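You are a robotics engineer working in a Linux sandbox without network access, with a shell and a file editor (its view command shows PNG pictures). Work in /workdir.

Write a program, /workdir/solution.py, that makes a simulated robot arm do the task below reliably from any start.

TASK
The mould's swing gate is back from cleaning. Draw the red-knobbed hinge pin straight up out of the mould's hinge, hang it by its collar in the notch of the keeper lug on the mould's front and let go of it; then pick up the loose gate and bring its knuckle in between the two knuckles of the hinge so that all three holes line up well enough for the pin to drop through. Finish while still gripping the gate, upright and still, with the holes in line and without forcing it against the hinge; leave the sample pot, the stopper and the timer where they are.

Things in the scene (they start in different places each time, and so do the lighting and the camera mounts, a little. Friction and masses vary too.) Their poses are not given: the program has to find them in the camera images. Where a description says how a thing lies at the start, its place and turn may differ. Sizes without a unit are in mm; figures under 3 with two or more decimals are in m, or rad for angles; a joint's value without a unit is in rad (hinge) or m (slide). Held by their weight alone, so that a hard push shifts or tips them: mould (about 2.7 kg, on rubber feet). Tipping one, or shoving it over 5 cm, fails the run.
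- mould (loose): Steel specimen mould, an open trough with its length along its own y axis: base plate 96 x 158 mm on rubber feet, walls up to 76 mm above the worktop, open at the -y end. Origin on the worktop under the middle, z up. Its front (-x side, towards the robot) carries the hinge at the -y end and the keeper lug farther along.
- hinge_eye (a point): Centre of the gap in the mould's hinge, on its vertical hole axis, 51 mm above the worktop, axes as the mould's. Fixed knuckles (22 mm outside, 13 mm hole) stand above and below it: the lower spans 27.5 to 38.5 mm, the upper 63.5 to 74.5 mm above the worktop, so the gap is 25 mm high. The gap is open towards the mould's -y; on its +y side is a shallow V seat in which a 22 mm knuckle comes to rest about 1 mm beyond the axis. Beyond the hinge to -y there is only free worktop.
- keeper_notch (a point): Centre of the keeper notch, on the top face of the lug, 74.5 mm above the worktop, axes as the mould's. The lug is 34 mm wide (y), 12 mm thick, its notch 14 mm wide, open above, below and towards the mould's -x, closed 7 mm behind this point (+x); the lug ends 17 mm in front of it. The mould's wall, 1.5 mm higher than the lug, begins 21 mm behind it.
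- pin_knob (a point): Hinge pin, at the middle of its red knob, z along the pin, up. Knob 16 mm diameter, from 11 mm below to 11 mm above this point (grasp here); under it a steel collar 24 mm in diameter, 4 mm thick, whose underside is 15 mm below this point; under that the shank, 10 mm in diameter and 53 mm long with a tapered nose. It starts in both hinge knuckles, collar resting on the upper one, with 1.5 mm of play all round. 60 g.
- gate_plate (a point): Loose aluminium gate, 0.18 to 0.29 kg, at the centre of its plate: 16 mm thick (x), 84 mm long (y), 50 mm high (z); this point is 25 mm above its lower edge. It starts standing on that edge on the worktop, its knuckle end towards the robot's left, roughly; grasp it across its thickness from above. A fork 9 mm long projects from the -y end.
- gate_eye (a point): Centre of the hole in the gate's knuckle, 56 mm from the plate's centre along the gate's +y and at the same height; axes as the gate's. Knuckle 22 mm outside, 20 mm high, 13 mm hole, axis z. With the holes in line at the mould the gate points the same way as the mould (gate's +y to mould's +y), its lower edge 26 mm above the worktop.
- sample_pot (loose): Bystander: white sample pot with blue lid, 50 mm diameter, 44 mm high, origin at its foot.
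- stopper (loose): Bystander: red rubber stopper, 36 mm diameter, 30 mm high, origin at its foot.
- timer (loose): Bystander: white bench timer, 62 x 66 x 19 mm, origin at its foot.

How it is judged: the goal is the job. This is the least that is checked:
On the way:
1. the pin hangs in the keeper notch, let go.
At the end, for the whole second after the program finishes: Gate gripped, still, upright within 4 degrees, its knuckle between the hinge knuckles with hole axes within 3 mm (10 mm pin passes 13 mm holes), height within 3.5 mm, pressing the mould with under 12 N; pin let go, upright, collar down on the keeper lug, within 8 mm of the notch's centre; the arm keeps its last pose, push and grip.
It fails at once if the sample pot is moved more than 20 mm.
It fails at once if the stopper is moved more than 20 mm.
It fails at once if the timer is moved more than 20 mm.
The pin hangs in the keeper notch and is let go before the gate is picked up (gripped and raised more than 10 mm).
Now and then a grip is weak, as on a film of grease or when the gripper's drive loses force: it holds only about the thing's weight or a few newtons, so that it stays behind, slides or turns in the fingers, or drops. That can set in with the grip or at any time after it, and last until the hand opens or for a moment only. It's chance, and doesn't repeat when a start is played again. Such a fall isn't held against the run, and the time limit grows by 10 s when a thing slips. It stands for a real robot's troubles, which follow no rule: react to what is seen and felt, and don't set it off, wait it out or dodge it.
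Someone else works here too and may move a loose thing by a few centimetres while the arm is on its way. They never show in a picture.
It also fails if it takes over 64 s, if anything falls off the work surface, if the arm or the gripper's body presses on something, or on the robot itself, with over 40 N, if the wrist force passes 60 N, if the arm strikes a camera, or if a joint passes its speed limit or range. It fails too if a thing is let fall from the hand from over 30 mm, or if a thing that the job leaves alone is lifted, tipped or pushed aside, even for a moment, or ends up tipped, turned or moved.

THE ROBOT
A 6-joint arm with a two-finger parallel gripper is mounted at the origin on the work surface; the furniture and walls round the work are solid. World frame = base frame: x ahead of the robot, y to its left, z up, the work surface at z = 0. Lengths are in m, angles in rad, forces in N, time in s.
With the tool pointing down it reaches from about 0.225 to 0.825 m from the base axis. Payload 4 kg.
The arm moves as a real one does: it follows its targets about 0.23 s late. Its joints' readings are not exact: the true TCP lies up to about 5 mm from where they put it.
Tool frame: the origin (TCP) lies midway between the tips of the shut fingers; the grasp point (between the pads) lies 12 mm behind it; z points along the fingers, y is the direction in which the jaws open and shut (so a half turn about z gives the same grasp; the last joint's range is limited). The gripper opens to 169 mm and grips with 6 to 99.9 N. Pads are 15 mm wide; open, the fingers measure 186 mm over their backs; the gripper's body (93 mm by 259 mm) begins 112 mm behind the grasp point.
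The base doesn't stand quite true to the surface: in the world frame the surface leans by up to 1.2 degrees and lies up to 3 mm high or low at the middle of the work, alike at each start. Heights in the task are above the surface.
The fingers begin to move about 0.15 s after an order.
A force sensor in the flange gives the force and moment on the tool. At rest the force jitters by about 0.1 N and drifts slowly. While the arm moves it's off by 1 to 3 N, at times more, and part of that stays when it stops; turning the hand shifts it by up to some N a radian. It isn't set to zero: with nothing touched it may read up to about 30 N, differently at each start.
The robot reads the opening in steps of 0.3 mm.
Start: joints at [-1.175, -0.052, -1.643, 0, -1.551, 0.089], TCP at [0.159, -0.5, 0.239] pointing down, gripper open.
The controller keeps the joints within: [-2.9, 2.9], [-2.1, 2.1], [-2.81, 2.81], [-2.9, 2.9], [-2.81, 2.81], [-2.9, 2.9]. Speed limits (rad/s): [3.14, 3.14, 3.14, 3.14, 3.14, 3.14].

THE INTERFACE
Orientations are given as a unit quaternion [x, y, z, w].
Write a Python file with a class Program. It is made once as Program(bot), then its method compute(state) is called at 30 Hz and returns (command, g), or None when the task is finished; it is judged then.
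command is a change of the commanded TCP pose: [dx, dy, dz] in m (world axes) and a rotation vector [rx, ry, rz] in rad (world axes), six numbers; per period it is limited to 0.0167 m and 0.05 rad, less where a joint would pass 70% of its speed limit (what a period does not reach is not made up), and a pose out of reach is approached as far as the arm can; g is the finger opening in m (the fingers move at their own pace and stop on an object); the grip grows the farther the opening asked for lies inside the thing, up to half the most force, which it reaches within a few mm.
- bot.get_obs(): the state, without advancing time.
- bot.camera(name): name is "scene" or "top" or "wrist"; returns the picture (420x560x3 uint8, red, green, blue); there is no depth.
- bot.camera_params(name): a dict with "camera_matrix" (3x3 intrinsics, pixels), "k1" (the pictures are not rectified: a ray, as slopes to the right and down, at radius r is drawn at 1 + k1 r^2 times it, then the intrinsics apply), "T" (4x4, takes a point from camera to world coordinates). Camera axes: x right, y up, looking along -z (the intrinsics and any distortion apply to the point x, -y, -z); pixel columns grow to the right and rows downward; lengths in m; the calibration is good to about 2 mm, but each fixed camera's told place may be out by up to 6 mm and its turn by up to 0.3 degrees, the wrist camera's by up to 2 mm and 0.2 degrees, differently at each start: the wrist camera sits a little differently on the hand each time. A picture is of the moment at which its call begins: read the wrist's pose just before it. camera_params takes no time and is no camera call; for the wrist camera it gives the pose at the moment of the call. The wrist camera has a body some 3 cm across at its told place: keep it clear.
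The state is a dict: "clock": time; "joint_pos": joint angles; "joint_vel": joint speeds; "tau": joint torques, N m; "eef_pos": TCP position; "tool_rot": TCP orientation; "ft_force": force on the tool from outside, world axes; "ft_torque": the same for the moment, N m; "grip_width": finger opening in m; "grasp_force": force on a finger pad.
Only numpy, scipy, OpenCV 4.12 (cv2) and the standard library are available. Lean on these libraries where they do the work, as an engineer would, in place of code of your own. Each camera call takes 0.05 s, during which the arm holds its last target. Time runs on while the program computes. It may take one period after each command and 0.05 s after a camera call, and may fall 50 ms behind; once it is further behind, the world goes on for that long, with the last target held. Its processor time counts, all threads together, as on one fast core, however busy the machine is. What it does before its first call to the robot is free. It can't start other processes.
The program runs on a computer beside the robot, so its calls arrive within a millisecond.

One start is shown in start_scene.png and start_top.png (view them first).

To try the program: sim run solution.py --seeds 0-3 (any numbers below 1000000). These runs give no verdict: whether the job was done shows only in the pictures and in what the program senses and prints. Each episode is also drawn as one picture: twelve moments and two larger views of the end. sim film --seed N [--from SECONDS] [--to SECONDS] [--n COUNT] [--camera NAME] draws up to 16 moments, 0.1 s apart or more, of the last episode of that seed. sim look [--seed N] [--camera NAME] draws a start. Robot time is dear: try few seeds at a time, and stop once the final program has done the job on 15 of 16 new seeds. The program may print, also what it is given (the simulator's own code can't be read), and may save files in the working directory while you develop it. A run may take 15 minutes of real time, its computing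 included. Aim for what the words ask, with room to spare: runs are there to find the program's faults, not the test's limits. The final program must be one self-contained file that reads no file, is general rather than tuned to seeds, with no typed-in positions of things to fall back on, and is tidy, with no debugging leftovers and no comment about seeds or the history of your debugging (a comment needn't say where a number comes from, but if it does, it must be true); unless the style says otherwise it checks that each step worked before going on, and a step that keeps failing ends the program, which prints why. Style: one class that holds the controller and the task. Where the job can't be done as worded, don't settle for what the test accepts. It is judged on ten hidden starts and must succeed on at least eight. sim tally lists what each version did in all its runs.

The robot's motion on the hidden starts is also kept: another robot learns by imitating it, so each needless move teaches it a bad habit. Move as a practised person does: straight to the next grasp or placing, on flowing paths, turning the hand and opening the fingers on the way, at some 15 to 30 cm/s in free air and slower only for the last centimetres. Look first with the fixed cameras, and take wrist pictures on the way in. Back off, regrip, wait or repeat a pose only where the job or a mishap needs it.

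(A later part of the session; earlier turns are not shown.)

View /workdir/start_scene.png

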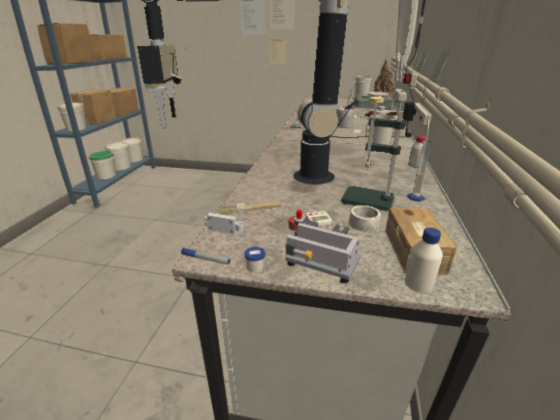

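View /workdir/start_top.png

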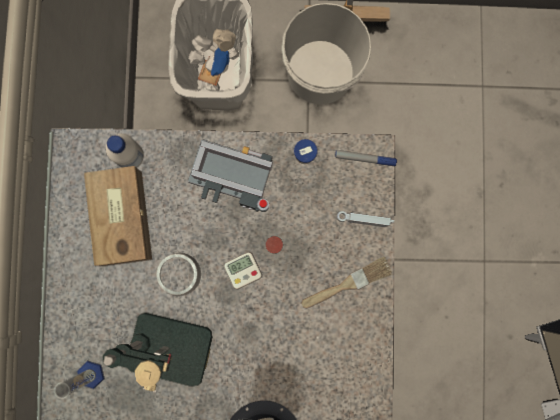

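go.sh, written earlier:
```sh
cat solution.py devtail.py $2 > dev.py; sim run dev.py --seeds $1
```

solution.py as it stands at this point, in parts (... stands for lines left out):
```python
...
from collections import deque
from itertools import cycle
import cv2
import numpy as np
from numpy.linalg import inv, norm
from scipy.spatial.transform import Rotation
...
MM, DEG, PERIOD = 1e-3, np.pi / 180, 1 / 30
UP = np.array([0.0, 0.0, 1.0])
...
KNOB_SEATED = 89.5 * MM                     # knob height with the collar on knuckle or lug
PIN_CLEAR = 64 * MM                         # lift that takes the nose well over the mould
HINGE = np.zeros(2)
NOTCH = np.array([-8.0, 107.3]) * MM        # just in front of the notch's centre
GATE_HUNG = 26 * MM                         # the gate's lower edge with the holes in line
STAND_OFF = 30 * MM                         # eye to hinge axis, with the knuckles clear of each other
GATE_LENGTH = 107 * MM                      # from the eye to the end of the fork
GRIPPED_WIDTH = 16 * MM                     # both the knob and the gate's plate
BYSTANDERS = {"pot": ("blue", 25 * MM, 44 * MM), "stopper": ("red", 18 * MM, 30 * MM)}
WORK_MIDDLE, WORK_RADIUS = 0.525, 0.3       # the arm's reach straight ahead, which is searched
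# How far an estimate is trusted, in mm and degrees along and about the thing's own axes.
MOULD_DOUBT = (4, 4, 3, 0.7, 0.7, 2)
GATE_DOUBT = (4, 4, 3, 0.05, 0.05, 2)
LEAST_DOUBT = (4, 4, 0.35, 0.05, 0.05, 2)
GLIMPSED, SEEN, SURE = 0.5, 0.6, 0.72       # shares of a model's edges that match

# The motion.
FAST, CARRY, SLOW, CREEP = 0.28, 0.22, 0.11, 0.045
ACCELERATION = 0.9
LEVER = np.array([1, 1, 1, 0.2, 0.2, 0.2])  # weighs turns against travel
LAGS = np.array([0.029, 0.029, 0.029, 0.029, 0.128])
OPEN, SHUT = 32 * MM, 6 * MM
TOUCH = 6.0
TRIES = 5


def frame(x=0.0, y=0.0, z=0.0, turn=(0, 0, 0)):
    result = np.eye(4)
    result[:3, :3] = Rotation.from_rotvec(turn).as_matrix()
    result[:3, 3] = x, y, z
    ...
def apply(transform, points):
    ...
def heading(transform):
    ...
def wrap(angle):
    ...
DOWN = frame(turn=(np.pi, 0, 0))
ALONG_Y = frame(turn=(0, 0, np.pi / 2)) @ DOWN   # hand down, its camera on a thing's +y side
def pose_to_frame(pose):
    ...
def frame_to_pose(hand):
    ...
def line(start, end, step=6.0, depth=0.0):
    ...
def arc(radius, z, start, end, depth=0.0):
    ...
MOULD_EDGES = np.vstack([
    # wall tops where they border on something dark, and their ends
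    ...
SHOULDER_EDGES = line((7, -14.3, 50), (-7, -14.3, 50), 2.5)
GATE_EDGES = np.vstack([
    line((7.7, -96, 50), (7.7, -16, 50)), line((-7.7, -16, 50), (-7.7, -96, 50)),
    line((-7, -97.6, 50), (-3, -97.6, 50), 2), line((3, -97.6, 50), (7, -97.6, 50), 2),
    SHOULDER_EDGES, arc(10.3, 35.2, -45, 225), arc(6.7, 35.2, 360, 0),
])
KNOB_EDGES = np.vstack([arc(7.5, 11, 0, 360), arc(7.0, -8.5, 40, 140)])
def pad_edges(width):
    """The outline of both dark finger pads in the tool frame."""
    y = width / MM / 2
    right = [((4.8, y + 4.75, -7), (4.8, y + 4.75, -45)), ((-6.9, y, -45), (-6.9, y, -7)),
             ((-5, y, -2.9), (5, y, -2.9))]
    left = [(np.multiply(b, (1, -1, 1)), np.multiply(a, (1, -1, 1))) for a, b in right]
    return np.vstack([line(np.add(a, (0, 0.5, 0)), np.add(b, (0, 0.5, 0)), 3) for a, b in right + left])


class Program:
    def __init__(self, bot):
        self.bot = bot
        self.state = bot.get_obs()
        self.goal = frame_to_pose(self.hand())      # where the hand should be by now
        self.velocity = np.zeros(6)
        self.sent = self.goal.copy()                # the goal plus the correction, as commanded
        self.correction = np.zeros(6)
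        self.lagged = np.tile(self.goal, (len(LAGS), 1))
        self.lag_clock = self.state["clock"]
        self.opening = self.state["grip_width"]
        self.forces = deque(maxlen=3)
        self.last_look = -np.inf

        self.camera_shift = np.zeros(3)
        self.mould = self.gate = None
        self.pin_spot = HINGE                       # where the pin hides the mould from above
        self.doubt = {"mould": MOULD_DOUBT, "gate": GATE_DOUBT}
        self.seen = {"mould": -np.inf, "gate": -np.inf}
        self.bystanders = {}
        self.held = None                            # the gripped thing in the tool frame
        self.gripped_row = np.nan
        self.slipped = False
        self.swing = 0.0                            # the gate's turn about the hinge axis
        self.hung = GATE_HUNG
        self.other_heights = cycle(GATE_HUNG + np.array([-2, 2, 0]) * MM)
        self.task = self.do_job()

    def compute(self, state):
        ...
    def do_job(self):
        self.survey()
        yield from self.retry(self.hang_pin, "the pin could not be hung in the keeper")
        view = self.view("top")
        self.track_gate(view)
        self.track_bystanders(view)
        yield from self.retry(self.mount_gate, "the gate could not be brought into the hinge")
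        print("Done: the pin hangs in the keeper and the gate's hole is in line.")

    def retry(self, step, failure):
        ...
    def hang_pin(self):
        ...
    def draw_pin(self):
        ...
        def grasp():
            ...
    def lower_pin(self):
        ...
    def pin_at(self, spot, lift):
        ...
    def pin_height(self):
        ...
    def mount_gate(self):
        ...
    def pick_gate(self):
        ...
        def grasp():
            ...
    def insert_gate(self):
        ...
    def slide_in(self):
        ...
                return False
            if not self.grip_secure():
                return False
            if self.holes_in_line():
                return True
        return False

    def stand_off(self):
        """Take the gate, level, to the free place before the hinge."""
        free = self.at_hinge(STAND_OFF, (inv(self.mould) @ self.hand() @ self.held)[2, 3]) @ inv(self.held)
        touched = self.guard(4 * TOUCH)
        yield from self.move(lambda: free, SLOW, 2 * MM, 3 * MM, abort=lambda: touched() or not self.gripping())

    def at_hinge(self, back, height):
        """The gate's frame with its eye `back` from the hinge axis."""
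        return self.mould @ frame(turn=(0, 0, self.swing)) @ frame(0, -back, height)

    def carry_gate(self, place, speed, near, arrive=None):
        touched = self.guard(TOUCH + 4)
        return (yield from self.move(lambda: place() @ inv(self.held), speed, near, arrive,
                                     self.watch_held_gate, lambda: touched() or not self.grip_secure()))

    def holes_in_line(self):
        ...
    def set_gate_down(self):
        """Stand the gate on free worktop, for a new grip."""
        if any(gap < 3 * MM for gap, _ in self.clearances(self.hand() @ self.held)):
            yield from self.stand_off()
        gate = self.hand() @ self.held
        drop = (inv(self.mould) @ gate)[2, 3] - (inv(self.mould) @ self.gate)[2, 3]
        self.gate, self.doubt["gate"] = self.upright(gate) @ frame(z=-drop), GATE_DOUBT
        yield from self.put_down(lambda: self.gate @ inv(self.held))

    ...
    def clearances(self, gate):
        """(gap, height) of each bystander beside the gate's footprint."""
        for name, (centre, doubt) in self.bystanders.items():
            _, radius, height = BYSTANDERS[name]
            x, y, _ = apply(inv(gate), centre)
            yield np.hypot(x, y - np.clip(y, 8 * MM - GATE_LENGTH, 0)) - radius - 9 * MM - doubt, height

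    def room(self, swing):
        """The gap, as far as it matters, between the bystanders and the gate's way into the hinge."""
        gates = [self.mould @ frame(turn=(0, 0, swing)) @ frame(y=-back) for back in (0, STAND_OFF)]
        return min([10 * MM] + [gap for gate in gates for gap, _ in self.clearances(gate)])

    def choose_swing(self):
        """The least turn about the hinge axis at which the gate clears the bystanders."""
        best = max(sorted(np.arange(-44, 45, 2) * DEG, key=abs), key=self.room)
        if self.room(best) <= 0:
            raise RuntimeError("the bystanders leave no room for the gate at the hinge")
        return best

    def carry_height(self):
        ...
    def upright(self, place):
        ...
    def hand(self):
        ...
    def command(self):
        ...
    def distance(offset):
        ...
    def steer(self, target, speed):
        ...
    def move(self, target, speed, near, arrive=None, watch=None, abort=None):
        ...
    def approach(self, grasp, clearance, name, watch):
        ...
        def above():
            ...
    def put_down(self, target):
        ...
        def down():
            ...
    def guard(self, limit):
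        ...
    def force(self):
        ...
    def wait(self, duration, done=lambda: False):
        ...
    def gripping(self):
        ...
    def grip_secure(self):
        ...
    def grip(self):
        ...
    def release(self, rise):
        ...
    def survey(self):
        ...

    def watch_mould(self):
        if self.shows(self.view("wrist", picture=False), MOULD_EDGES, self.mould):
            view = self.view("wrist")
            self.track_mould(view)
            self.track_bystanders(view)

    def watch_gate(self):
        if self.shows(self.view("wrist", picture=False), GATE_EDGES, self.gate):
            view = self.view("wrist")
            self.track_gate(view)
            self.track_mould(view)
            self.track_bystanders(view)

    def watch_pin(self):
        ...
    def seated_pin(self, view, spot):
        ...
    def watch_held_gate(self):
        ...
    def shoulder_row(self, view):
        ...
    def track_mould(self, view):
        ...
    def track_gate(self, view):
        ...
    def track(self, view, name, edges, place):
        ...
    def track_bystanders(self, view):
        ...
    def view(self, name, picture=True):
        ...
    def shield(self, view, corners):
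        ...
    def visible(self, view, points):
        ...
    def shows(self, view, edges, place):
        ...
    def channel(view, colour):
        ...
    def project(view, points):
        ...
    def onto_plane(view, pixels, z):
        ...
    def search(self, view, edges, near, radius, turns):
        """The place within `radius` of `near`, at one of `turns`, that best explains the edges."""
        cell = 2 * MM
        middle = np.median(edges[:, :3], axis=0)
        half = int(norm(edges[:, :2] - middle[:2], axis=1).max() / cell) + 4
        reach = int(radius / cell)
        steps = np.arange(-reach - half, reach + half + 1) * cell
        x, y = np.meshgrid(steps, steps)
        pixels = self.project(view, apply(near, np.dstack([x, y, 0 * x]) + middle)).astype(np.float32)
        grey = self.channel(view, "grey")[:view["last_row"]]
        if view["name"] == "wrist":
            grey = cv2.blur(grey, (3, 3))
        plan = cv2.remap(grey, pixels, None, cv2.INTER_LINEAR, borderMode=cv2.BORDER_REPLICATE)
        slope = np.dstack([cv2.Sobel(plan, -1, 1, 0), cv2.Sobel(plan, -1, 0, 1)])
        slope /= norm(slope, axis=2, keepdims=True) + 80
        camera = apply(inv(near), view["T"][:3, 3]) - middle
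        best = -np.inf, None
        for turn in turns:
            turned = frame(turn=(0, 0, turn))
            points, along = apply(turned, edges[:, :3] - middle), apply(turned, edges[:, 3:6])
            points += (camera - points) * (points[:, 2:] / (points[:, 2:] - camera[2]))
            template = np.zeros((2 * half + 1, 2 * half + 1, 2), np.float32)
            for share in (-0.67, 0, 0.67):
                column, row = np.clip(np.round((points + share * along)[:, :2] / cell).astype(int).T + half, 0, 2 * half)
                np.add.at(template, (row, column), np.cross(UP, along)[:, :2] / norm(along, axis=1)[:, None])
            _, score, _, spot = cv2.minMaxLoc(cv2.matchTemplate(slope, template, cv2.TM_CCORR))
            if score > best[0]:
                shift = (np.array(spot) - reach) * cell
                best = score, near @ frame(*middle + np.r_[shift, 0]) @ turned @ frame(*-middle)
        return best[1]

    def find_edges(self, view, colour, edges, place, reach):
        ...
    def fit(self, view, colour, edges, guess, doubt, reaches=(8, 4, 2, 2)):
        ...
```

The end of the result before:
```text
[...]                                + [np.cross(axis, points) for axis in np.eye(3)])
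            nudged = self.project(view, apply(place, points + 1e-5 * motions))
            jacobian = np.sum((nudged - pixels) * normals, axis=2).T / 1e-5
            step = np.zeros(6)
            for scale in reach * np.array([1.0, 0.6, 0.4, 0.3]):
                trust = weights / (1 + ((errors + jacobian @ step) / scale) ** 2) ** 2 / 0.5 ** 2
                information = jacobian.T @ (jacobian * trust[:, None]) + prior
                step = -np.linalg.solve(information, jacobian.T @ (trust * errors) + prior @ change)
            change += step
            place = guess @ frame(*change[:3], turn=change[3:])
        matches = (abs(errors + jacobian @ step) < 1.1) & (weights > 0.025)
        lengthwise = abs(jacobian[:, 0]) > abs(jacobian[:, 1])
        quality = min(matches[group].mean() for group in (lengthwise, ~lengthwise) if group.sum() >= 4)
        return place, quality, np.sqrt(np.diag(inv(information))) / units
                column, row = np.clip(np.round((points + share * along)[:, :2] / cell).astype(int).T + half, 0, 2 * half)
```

```bash
cd /workdir; python3 - <<'E'
s=open('solution.py').read()
def rep(a,b):
    global s
    assert s.count(a)==1,a
    s=s.replace(a,b)
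rep('''                column, row = np.clip(np.round((points + share * along)[:, :2] / cell).astype(int).T + half, 0, 2 * half)
''','''                cells = np.round((points + share * along)[:, :2] / cell).astype(int)
                column, row = np.clip(cells.T + half, 0, 2 * half)
''')
rep('0.11, 0.045\n','0.11, 0.045   # m/s\n')
rep('ACCELERATION = 0.9\n','ACCELERATION = 0.9                          # m/s^2\n')
rep('0.029, 0.128])\n','0.029, 0.128])   # the arm\'s delay as a chain of first-order lags, s\n')
rep('SHUT = 32 * MM, 6 * MM\n','SHUT = 32 * MM, 6 * MM                # finger openings asked for\n')
rep('TOUCH = 6.0\n','TOUCH = 6.0                                 # change of wrist force that means contact, N\n')
rep('''    return np.vstack([line(np.add(a, (0, 0.5, 0)), np.add(b, (0, 0.5, 0)), 3) for a, b in right + left])''','''    middle = np.array([0, 0.5, 0])      # of the open pads, from where the fingers meet
    return np.vstack([line(middle + a, middle + b, 3) for a, b in right + left])''')
rep('''        self.hung = GATE_HUNG
''','''        self.hung = GATE_HUNG                       # the height at which it is brought in
''')
open('solution.py','w').write(s)
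E
sim run solution.py --seeds 1000-1007
```

```text
seed 1000: ran (15.96 s, 0.49 s of it while the program computed)
  peaks (forces smoothed over 0.04 s; joint_speed as a share of its limit): {'wrist_N': 3.83, 'joint_speed': 0.23}; upsets: ['gate was moved 30 mm at 1.9 s']
  printed:
    Done: the pin hangs in the keeper and the gate's hole is in line.
seed 1001: ran (16.77 s, 0.46 s of it while the program computed)
  peaks (forces smoothed over 0.04 s; joint_speed as a share of its limit): {'wrist_N': 3.7, 'joint_speed': 0.28}; upsets: ['gate was moved 31 mm at 2.2 s']
  printed:
    Done: the pin hangs in the keeper and the gate's hole is in line.
seed 1002: ran (17.02 s, 0.49 s of it while the program computed)
  peaks (forces smoothed over 0.04 s; joint_speed as a share of its limit): {'wrist_N': 3.14, 'joint_speed': 0.28}
  printed:
    5.0 s: the pin slipped or stuck in the hinge
    Done: the pin hangs in the keeper and the gate's hole is in line.
seed 1003: ran (15.97 s, 0.42 s of it while the program computed)
  peaks (forces smoothed over 0.04 s; joint_speed as a share of its limit): {'wrist_N': 4.22, 'joint_speed': 0.29}; upsets: ['gate was moved 34 mm at 1.7 s']
  printed:
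    Done: the pin hangs in the keeper and the gate's hole is in line.
seed 1004: ran (14.74 s, 0.42 s of it while the program computed)
  peaks (forces smoothed over 0.04 s; joint_speed as a share of its limit): {'wrist_N': 3.72, 'joint_speed': 0.29}; upsets: ['gate was moved 32 mm at 2.1 s']
  printed:
    Done: the pin hangs in the keeper and the gate's hole is in line.
seed 1005: ran (15.75 s, 0.45 s of it while the program computed)
  peaks (forces smoothed over 0.04 s; joint_speed as a share of its limit): {'wrist_N': 4.5, 'joint_speed': 0.27}
  printed:
    Done: the pin hangs in the keeper and the gate's hole is in line.
seed 1006: ran (15.09 s, 0.46 s of it while the program computed)
  peaks (forces smoothed over 0.04 s; joint_speed as a share of its limit): {'wrist_N': 4.38, 'joint_speed': 0.29}; upsets: ['gate was moved 27 mm at 2.3 s']
  printed:
    Done: the pin hangs in the keeper and the gate's hole is in line.
seed 1007: ran (15.38 s, 0.53 s of it while the program computed)
  peaks (forces smoothed over 0.04 s; joint_speed as a share of its limit): {'wrist_N': 4.44, 'joint_speed': 0.28}; upsets: ['gate was moved 19 mm at 2.1 s']
  printed:
    Done: the pin hangs in the keeper and the gate's hole is in line.
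seed 1000 drawn, picture: /workdir/pics/film_60_1000.png
seed 1001 drawn, picture: /workdir/pics/film_60_1001.png
seed 1002 drawn, picture: /workdir/pics/film_60_1002.png
seed 1003 drawn, picture: /workdir/pics/film_60_1003.png
seed 1004 drawn, picture: /workdir/pics/film_60_1004.png
seed 1005 drawn, picture: /workdir/pics/film_60_1005.png
seed 1006 drawn, picture: /workdir/pics/film_60_1006.png
seed 1007 drawn, picture: /workdir/pics/film_60_1007.png
8 run
```

```bash
cd /workdir; sim run solution.py --seeds 1008-1015 | grep -v drawn; python3 - <<'E'
import cv2,glob,numpy as np
o=[]
for s in range(1000,1016):
    im=cv2.imread(sorted(glob.glob(f'pics/film_*_{s}.png'))[-1])
    a=im[775:1075,230:460];b=cv2.resize(im[815:1000,770:975],(332,300),interpolation=cv2.INTER_CUBIC)
    t=np.hstack([a,b]);t=(255*(t/255.)**.8).astype('u1');cv2.putText(t,str(s),(3,15),0,.5,(0,255,255));o.append(t)
cv2.imwrite('m.png',np.vstack([np.hstack(o[i:i+4]) for i in range(0,16,4)]))
E
```

View /workdir/m.png

```text
seed 1008: ran (16.07 s, 0.53 s of it while the program computed)
  peaks (forces smoothed over 0.04 s; joint_speed as a share of its limit): {'wrist_N': 3.84, 'joint_speed': 0.29}; upsets: ['gate was moved 19 mm at 1.9 s']
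  printed:
    Done: the pin hangs in the keeper and the gate's hole is in line.
seed 1009: ran (21.72 s, 0.6 s of it while the program computed)
  peaks (forces smoothed over 0.04 s; joint_speed as a share of its limit): {'wrist_N': 9.97, 'joint_speed': 0.29}; upsets: ['gate was moved 32 mm at 1.9 s']
  printed:
    11.6 s: the gate slipped or caught on being lifted
    15.9 s: the gate slipped or caught in front of the hinge
    Done: the pin hangs in the keeper and the gate's hole is in line.
seed 1010: ran (15.31 s, 0.69 s of it while the program computed)
  peaks (forces smoothed over 0.04 s; joint_speed as a share of its limit): {'wrist_N': 3.82, 'joint_speed': 0.29}
  printed:
    Done: the pin hangs in the keeper and the gate's hole is in line.
seed 1011: ran (17.12 s, 0.47 s of it while the program computed)
  peaks (forces smoothed over 0.04 s; joint_speed as a share of its limit): {'wrist_N': 3.22, 'joint_speed': 0.24}; upsets: ['gate was moved 32 mm at 2.1 s']
  printed:
    4.9 s: the pin slipped or stuck in the hinge
    Done: the pin hangs in the keeper and the gate's hole is in line.
seed 1012: ran (15.63 s, 0.57 s of it while the program computed)
  peaks (forces smoothed over 0.04 s; joint_speed as a share of its limit): {'wrist_N': 3.65, 'joint_speed': 0.29}
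  printed:
    Done: the pin hangs in the keeper and the gate's hole is in line.
seed 1013: ran (15.01 s, 0.49 s of it while the program computed)
  peaks (forces smoothed over 0.04 s; joint_speed as a share of its limit): {'wrist_N': 3.91, 'joint_speed': 0.25}; upsets: ['gate was moved 30 mm at 2.3 s']
  printed:
    Done: the pin hangs in the keeper and the gate's hole is in line.
seed 1014: ran (15.64 s, 0.49 s of it while the program computed)
  peaks (forces smoothed over 0.04 s; joint_speed as a share of its limit): {'wrist_N': 5.4, 'joint_speed': 0.3}
  printed:
    Done: the pin hangs in the keeper and the gate's hole is in line.
seed 1015: ran (16.95 s, 0.5 s of it while the program computed)
  peaks (forces smoothed over 0.04 s; joint_speed as a share of its limit): {'wrist_N': 4.89, 'joint_speed': 0.26}; upsets: ['gate was moved 29 mm at 1.9 s']
  printed:
    4.9 s: the pin slipped or stuck in the hinge
    Done: the pin hangs in the keeper and the gate's hole is in line.
8 run
```

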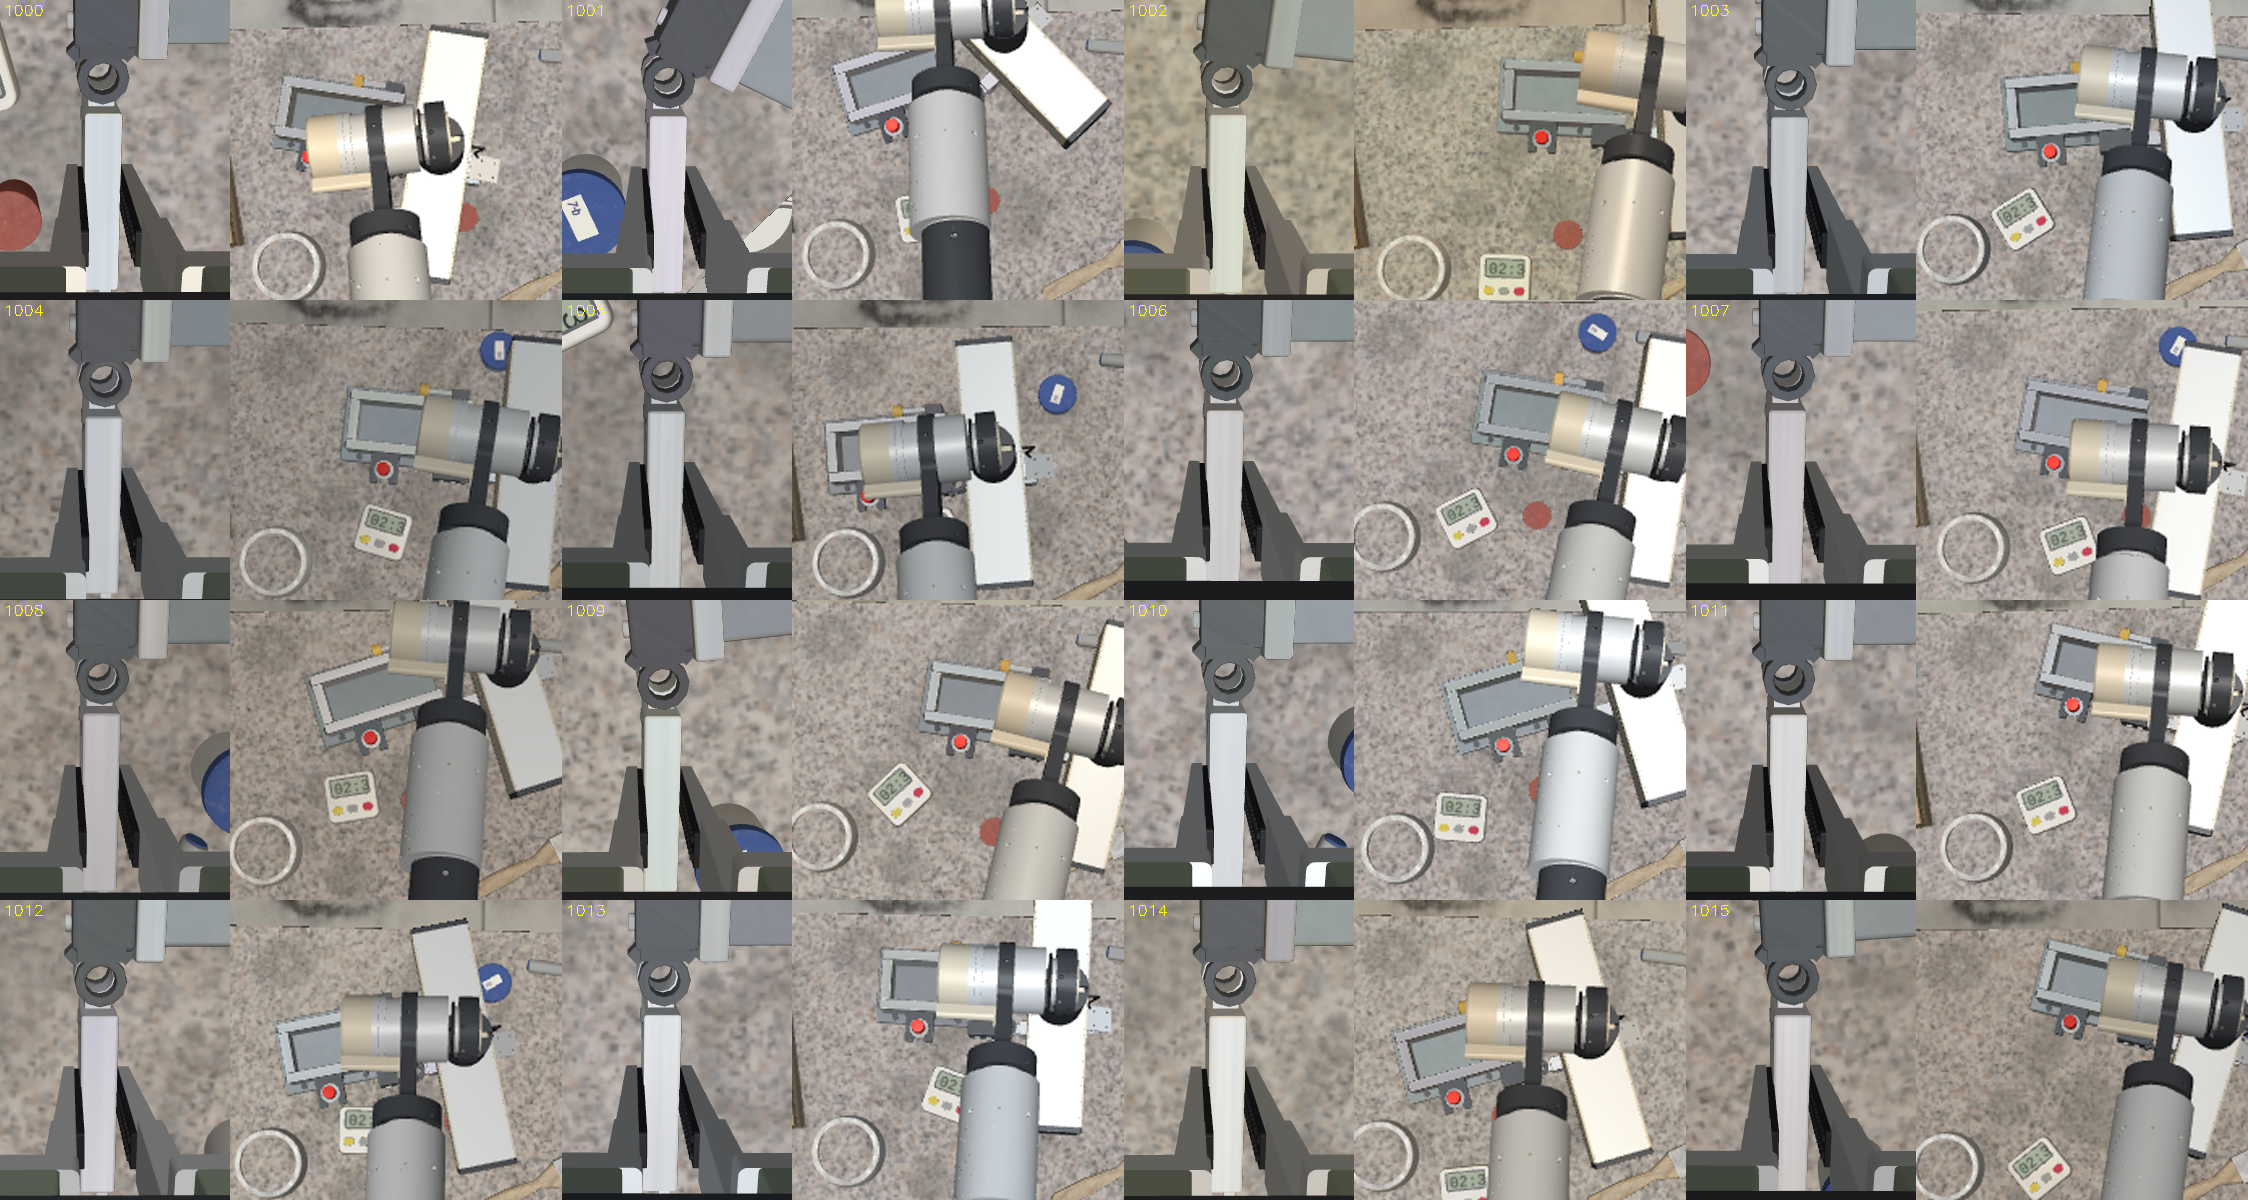

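```bash
cd /workdir; sim film --seed 1009 --from 10.4 --to 16.4 --n 16 --camera wrist; sim film --seed 1009 --from 10.4 --to 21.6 --n 4 --camera scene; sim tally | tail -30
```

```text
picture: /workdir/pics/part_1_1009.png
picture: /workdir/pics/part_2_1009.png
versions 1-2: 3 runs
version 3, probe.py: 20 runs, on seeds 0-19; peak wrist force 0 N, highest fall 0 mm, largest shift of a thing to be left alone 0 mm
version 4, dev.py: 1 runs, on seeds 0; peak wrist force 9 N, highest fall 0 mm, largest shift of a thing to be left alone 0 mm
version 5, dev.py: 4 runs, on seeds 0-3; peak wrist force 4 N, highest fall 0 mm, largest shift of a thing to be left alone 0 mm
version 6, dev.py: 4 runs, on seeds 1-4; peak wrist force 5 N, highest fall 0 mm, largest shift of a thing to be left alone 0 mm
version 7, dev.py: 2 runs, on seeds 1-2; peak wrist force 7 N, highest fall 0 mm, largest shift of a thing to be left alone 0 mm
version 8, dev.py: 4 runs, on seeds 3-6; peak wrist force 14 N, highest fall 0 mm, largest shift of a thing to be left alone 0 mm
version 9, dev.py: 4 runs, on seeds 5-8; peak wrist force 18 N, highest fall 0 mm, largest shift of a thing to be left alone 0 mm
version 10, dev.py: 6 runs, on seeds 9-14; peak wrist force 4 N, highest fall 0 mm, largest shift of a thing to be left alone 0 mm
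version 11, dev.py: 2 runs, on seeds 15-16; peak wrist force 12 N, highest fall 14 mm, largest shift of a thing to be left alone 0 mm
version 12, dev.py: 1 runs, on seeds 17; peak wrist force 15 N, highest fall 2 mm, largest shift of a thing to be left alone 0 mm
version 13, dev.py: 1 runs, on seeds 17; peak wrist force 14 N, highest fall 0 mm, largest shift of a thing to be left alone 0 mm
version 14, solution.py as it stands: 16 runs, on seeds 1000-1015; peak wrist force 10 N, highest fall 0 mm, largest shift of a thing to be left alone 0 mm
```

View /workdir/pics/part_1_1009.png

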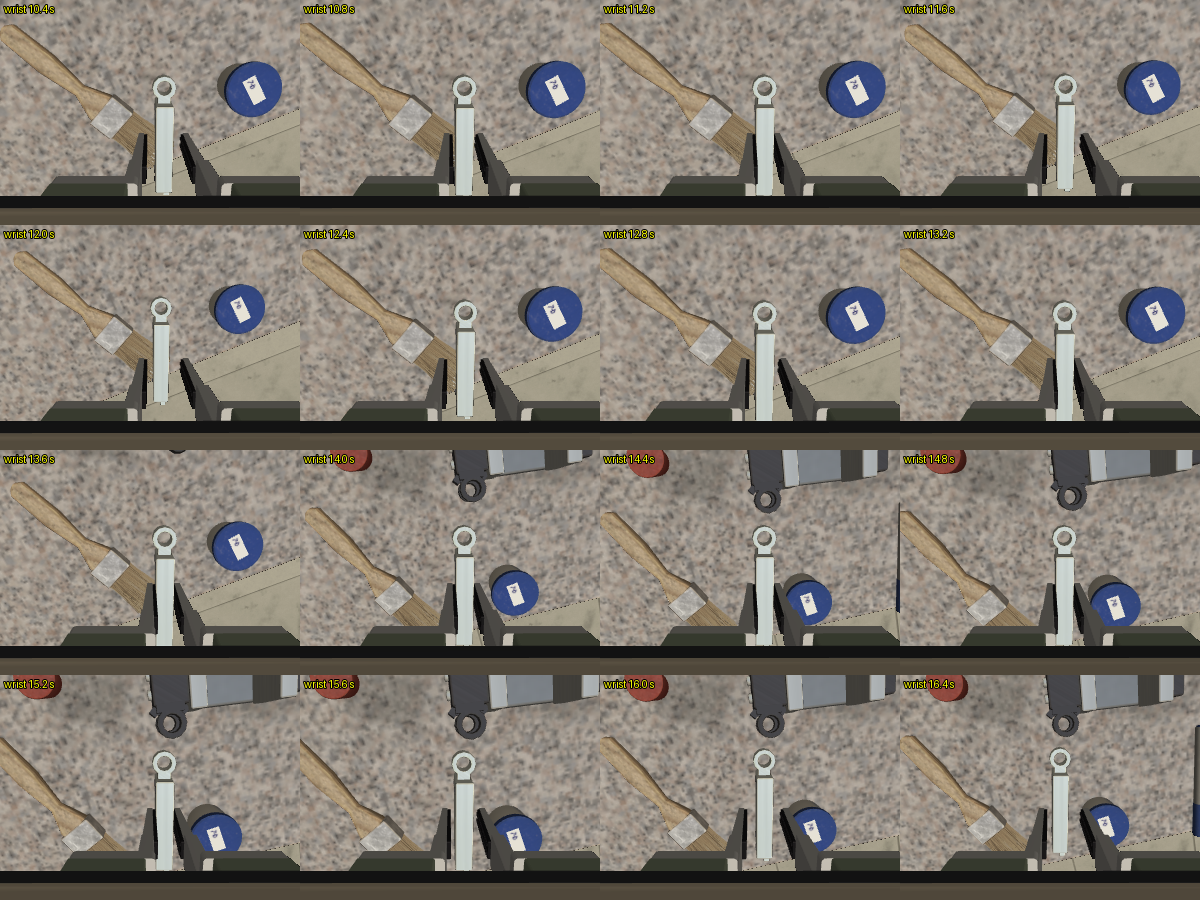

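```bash
cd /workdir; python3 - <<'E'
s=open('solution.py').read()
def rep(a,b):
    global s
    assert s.count(a)==1,a
    s=s.replace(a,b)
def between(a,b,new):
    global s
    i=s.index(a);j=s.index(b,i);s=s[:i]+new+s[j:]
between('    def stand_off(self):','    def at_hinge','''    def stand_off(self):
        """Take the gate, level, to the free place before the hinge."""
        yield from self.shift_gate(self.at_hinge(STAND_OFF, (inv(self.mould) @ self.hand() @ self.held)[2, 3]))

    def shift_gate(self, place):
        """Move a gate that may be slipping, or in touch with the hinge, for as long as it is held."""
        touched = self.guard(4 * TOUCH)
        yield from self.move(lambda: place @ inv(self.held), SLOW, 2 * MM, 3 * MM,
                             abort=lambda: touched() or not self.gripping())

''')
between('        """Stand the gate on free worktop','        drop = ','''        """Stand the gate on the worktop, with room for the fingers to open, for a new grip."""
        if self.gap(self.hand() @ self.held) < 3 * MM:
            yield from self.stand_off()
        places = [self.hand() @ self.held @ frame(x=aside * MM) for aside in sorted(range(-16, 17, 4), key=abs)]
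        roomy = max(places, key=lambda place: min(self.gap(place), FINGER_ROOM))
        if roomy is not places[0]:
            yield from self.shift_gate(roomy)
        gate = self.hand() @ self.held
''')
between('    def room(self','    def choose_swing','''    def gap(self, gate):
        return min((gap for gap, _ in self.clearances(gate)), default=np.inf)

    def room(self, swing):
        """The gap, as far as it matters, between the bystanders and the gate's way into the hinge."""
        gate = self.mould @ frame(turn=(0, 0, swing))
        return min(10 * MM, self.gap(gate), self.gap(gate @ frame(y=-STAND_OFF)))

''')
rep('''            self.track_gate(view)
            self.track_mould(view)
            self.track_bystanders(view)
''','''            self.track_gate(view)
            self.track_mould(view)
            self.track_bystanders(view)
            self.opening = np.clip(OPEN - 2 * (FINGER_ROOM - self.gap(self.gate)), GRIPPED_WIDTH + 7 * MM, OPEN)
''')
rep('''    def watch_gate(self):
''','''    def watch_gate(self):
        """Follow the standing gate, and open the fingers less if a bystander is close to it."""
''')
rep('TOUCH = 6.0 ','FINGER_ROOM = 22 * MM                       # beside the gate, for a finger at that opening\nTOUCH = 6.0 ')
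open('solution.py','w').write(s)
E
cat > inj3.py <<'E'
_B2=Program
class Program(_B2):
    once=True
    def grip_secure(s):
        if s.once and s.held is not None and s.held[0,3]>.03 and norm((inv(s.mould)@s.hand()@s.held)[:2,3])<.026:
            s.once=False;s.until=s.state['clock']+1.2
        if not s.once and s.state['clock']<s.until: return False
        return super().grip_secure()
E
bash go.sh 14 inj3.py; awk 'length>120' solution.py
```

```text
seed 14: ran (23.51 s, 0.53 s of it while the program computed)
  peaks (forces smoothed over 0.04 s; joint_speed as a share of its limit): {'wrist_N': 3.88, 'joint_speed': 0.27}
  printed:
    8.36 pin hung [ -7.93 107.82  89.54]
    11.28 gate held swing 26.00 height 56.00 room 10.00 [('pot', 0.0), ('stopper', 0.0)]
    17.2 s: the gate slipped at the hinge
    18.49 gate held swing 26.00 height 30.00 room 10.00 [('pot', 0.0), ('stopper', 0.0)]
    21.14 final [ 0.29 -0.53 -0.09] [-0.07  0.05]
    Done: the pin hangs in the keeper and the gate's hole is in line.
    after: range [0.39 0.23 0.09] vmax 2.7 row -0.01 grip 49.94897425174713 gaps {'finger-pot': 5, 'finger-stopper': 99, 'gate-pot': 8, 'gate-stopper': 99}
    ID 1799215946874831719
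seed 14 drawn, picture: /workdir/pics/film_69_14.png
1 run
```

```bash
cd /workdir; sim run solution.py --seeds 2000-2007 | grep -v 'drawn\|printed'; sim run solution.py --seeds 2008-2015 | grep -v 'drawn\|printed'; sim tally | tail -3; python3 - <<'E'
import cv2,glob,numpy as np
o=[]
for s in range(2000,2016):
    im=cv2.imread(sorted(glob.glob(f'pics/film_*_{s}.png'))[-1])
    a=im[775:1075,230:460];b=cv2.resize(im[815:1000,770:975],(332,300),interpolation=cv2.INTER_CUBIC)
    t=np.hstack([a,b]);t=(255*(t/255.)**.8).astype('u1');cv2.putText(t,str(s),(3,15),0,.5,(0,255,255));o.append(t)
cv2.imwrite('m.png',np.vstack([np.hstack(o[i:i+4]) for i in range(0,16,4)]))
E
```

View /workdir/m.png

```text
seed 2000: ran (16.07 s, 0.56 s of it while the program computed)
  peaks (forces smoothed over 0.04 s; joint_speed as a share of its limit): {'wrist_N': 3.9, 'joint_speed': 0.29}; upsets: ['gate was moved 18 mm at 2.3 s']
    Done: the pin hangs in the keeper and the gate's hole is in line.
seed 2001: ran (16.47 s, 0.55 s of it while the program computed)
  peaks (forces smoothed over 0.04 s; joint_speed as a share of its limit): {'wrist_N': 3.73, 'joint_speed': 0.25}
    Done: the pin hangs in the keeper and the gate's hole is in line.
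seed 2002: ran (20.56 s, 0.54 s of it while the program computed)
  peaks (forces smoothed over 0.04 s; joint_speed as a share of its limit): {'wrist_N': 3.97, 'joint_speed': 0.23}
    5.4 s: the pin slipped or stuck in the hinge
    14.2 s: the gate slipped or caught on being lifted
    Done: the pin hangs in the keeper and the gate's hole is in line.
seed 2003: ran (15.83 s, 0.53 s of it while the program computed)
  peaks (forces smoothed over 0.04 s; joint_speed as a share of its limit): {'wrist_N': 4.69, 'joint_speed': 0.29}
    Done: the pin hangs in the keeper and the gate's hole is in line.
seed 2004: ran (15.3 s, 0.47 s of it while the program computed)
  peaks (forces smoothed over 0.04 s; joint_speed as a share of its limit): {'wrist_N': 5.89, 'joint_speed': 0.29}; upsets: ['gate was moved 35 mm at 1.9 s']
    Done: the pin hangs in the keeper and the gate's hole is in line.
seed 2005: ran (15.6 s, 0.53 s of it while the program computed)
  peaks (forces smoothed over 0.04 s; joint_speed as a share of its limit): {'wrist_N': 3.77, 'joint_speed': 0.27}; upsets: ['gate was moved 27 mm at 2.5 s']
    Done: the pin hangs in the keeper and the gate's hole is in line.
seed 2006: ran (14.99 s, 0.47 s of it while the program computed)
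  peaks (forces smoothed over 0.04 s; joint_speed as a share of its limit): {'wrist_N': 4.4, 'joint_speed': 0.27}; upsets: ['gate was moved 24 mm at 1.9 s']
    Done: the pin hangs in the keeper and the gate's hole is in line.
seed 2007: ran (16.71 s, 0.44 s of it while the program computed)
  peaks (forces smoothed over 0.04 s; joint_speed as a share of its limit): {'wrist_N': 4.0, 'joint_speed': 0.24}; upsets: ['gate was moved 34 mm at 1.8 s']
    Done: the pin hangs in the keeper and the gate's hole is in line.
8 run
seed 2008: ran (15.24 s, 0.44 s of it while the program computed)
  peaks (forces smoothed over 0.04 s; joint_speed as a share of its limit): {'wrist_N': 3.51, 'joint_speed': 0.25}
    Done: the pin hangs in the keeper and the gate's hole is in line.
seed 2009: ran (15.31 s, 0.61 s of it while the program computed)
  peaks (forces smoothed over 0.04 s; joint_speed as a share of its limit): {'wrist_N': 5.18, 'joint_speed': 0.24}; upsets: ['gate was moved 31 mm at 2.3 s']
    Done: the pin hangs in the keeper and the gate's hole is in line.
seed 2010: ran (16.44 s, 0.51 s of it while the program computed)
  peaks (forces smoothed over 0.04 s; joint_speed as a share of its limit): {'wrist_N': 3.53, 'joint_speed': 0.22}
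    Done: the pin hangs in the keeper and the gate's hole is in line.
seed 2011: ran (17.62 s, 0.48 s of it while the program computed)
  peaks (forces smoothed over 0.04 s; joint_speed as a share of its limit): {'wrist_N': 3.64, 'joint_speed': 0.25}; upsets: ['gate was moved 30 mm at 9.1 s']
    Done: the pin hangs in the keeper and the gate's hole is in line.
seed 2012: ran (15.01 s, 0.51 s of it while the program computed)
  peaks (forces smoothed over 0.04 s; joint_speed as a share of its limit): {'wrist_N': 3.71, 'joint_speed': 0.23}
    Done: the pin hangs in the keeper and the gate's hole is in line.
seed 2013: ran (15.36 s, 0.53 s of it while the program computed)
  peaks (forces smoothed over 0.04 s; joint_speed as a share of its limit): {'wrist_N': 3.66, 'joint_speed': 0.3}; upsets: ['gate was moved 24 mm at 2.0 s']
    Done: the pin hangs in the keeper and the gate's hole is in line.
seed 2014: ran (16.21 s, 0.54 s of it while the program computed)
  peaks (forces smoothed over 0.04 s; joint_speed as a share of its limit): {'wrist_N': 3.51, 'joint_speed': 0.28}; upsets: ['gate was moved 28 mm at 2.4 s']
    Done: the pin hangs in the keeper and the gate's hole is in line.
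seed 2015: ran (15.55 s, 0.52 s of it while the program computed)
  peaks (forces smoothed over 0.04 s; joint_speed as a share of its limit): {'wrist_N': 3.61, 'joint_speed': 0.33}; upsets: ['gate was moved 31 mm at 2.3 s']
    Done: the pin hangs in the keeper and the gate's hole is in line.
8 run
version 14, solution.py: 16 runs, on seeds 1000-1015; peak wrist force 10 N, highest fall 0 mm, largest shift of a thing to be left alone 0 mm
version 15, dev.py: 1 runs, on seeds 14; peak wrist force 4 N, highest fall 0 mm, largest shift of a thing to be left alone 0 mm
version 16, solution.py as it stands: 16 runs, on seeds 2000-2015; peak wrist force 6 N, highest fall 0 mm, largest shift of a thing to be left alone 0 mm
```

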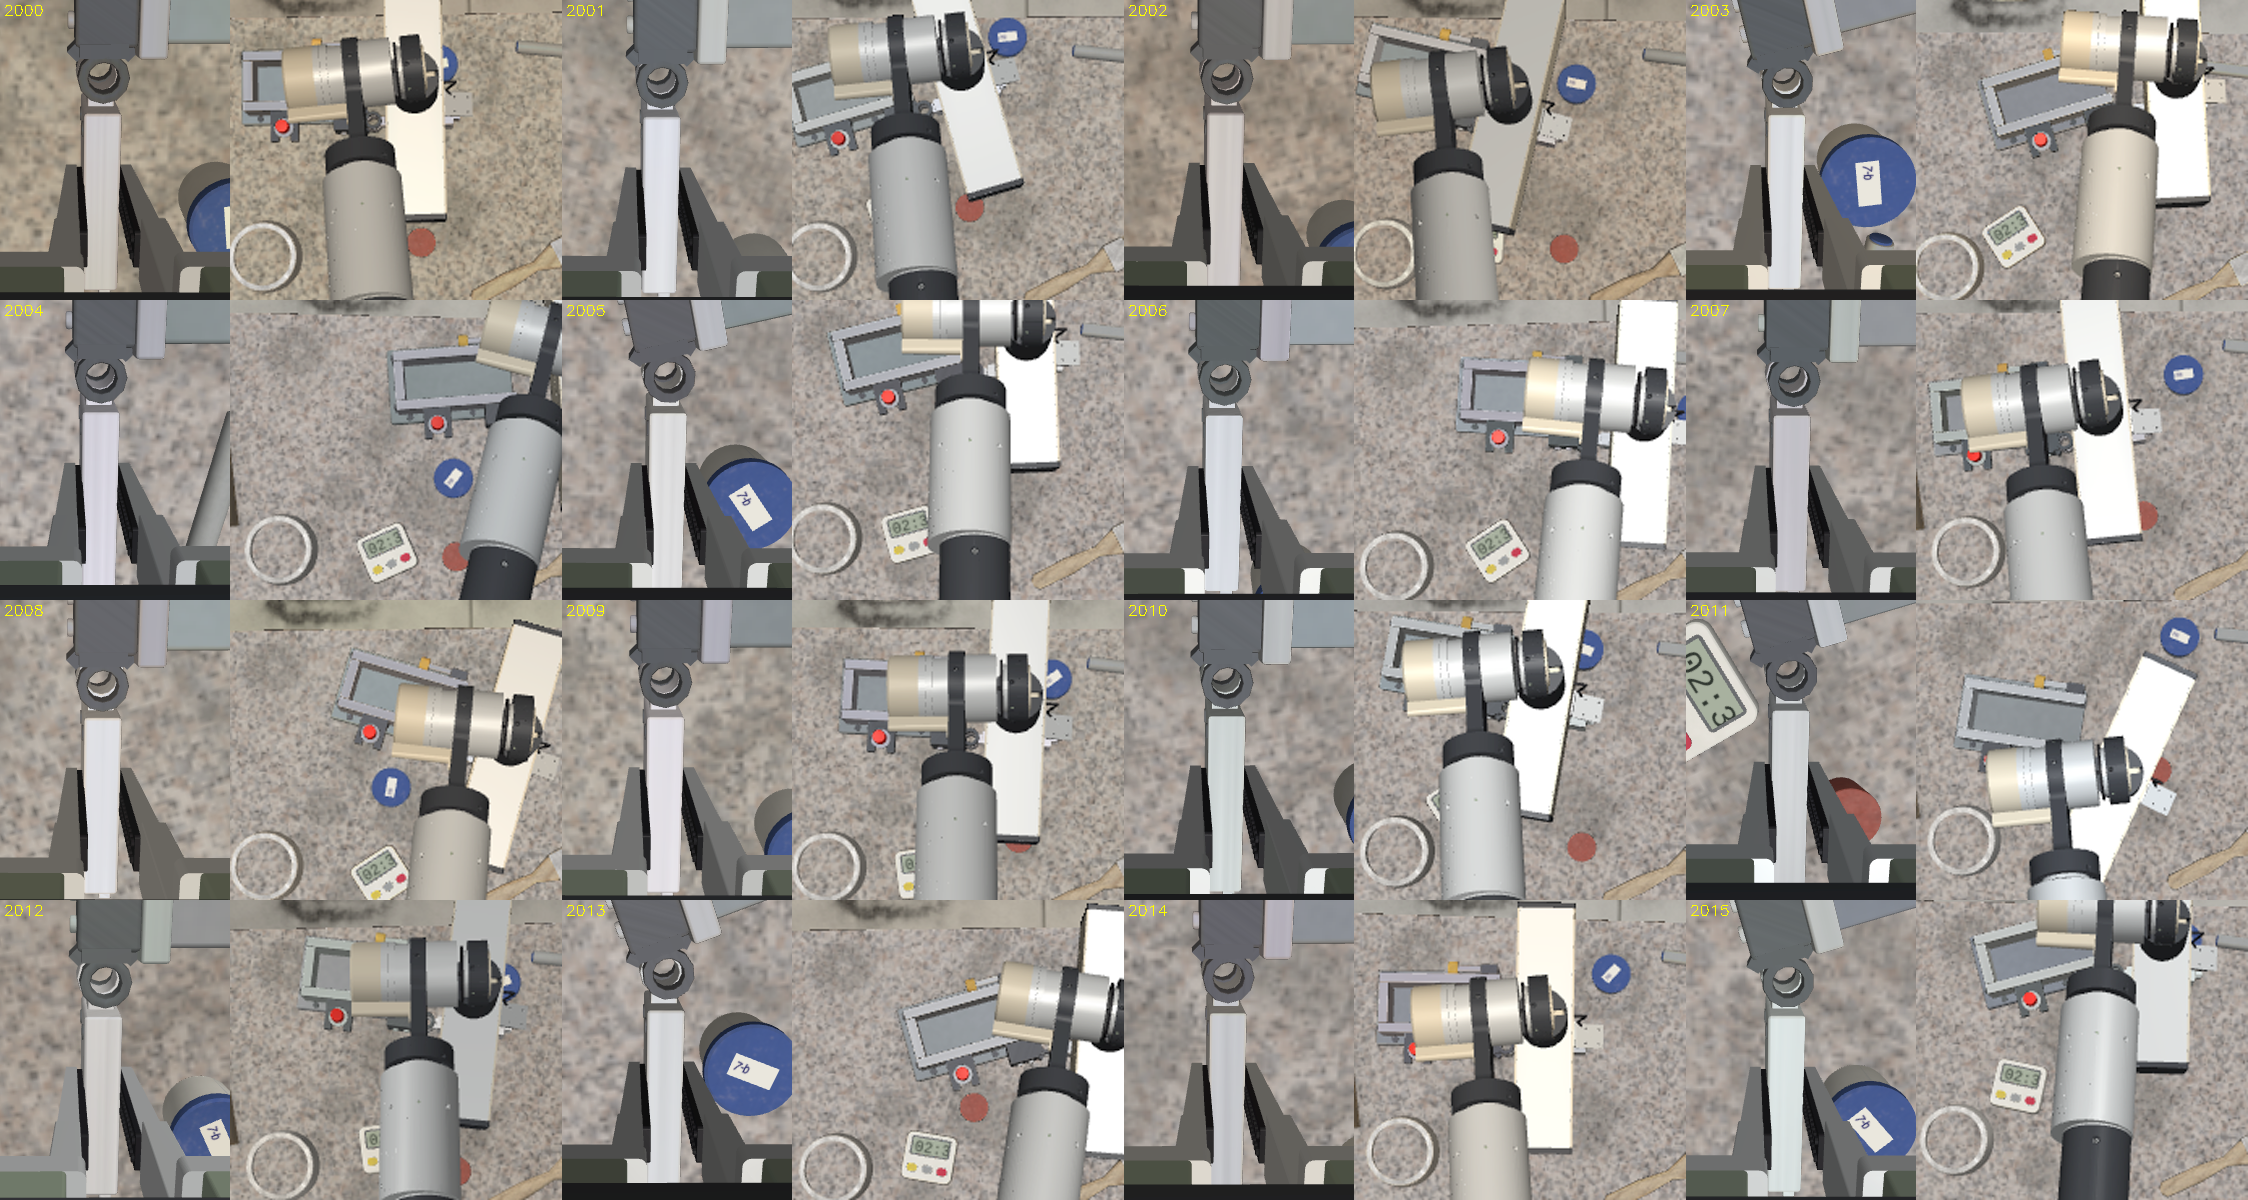

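```bash
cd /workdir; rm -rf runs d0 p2.pk __pycache__ m.png w.png go.sh; find . -maxdepth 1 -name '*.py' ! -name solution.py -delete; ls; sim tally solution.py | tail -1
```

```text
pics
solution.py
start_scene.png
start_top.png
version 16, solution.py as it stands: 16 runs, on seeds 2000-2015; peak wrist force 6 N, highest fall 0 mm, largest shift of a thing to be left alone 0 mm
```

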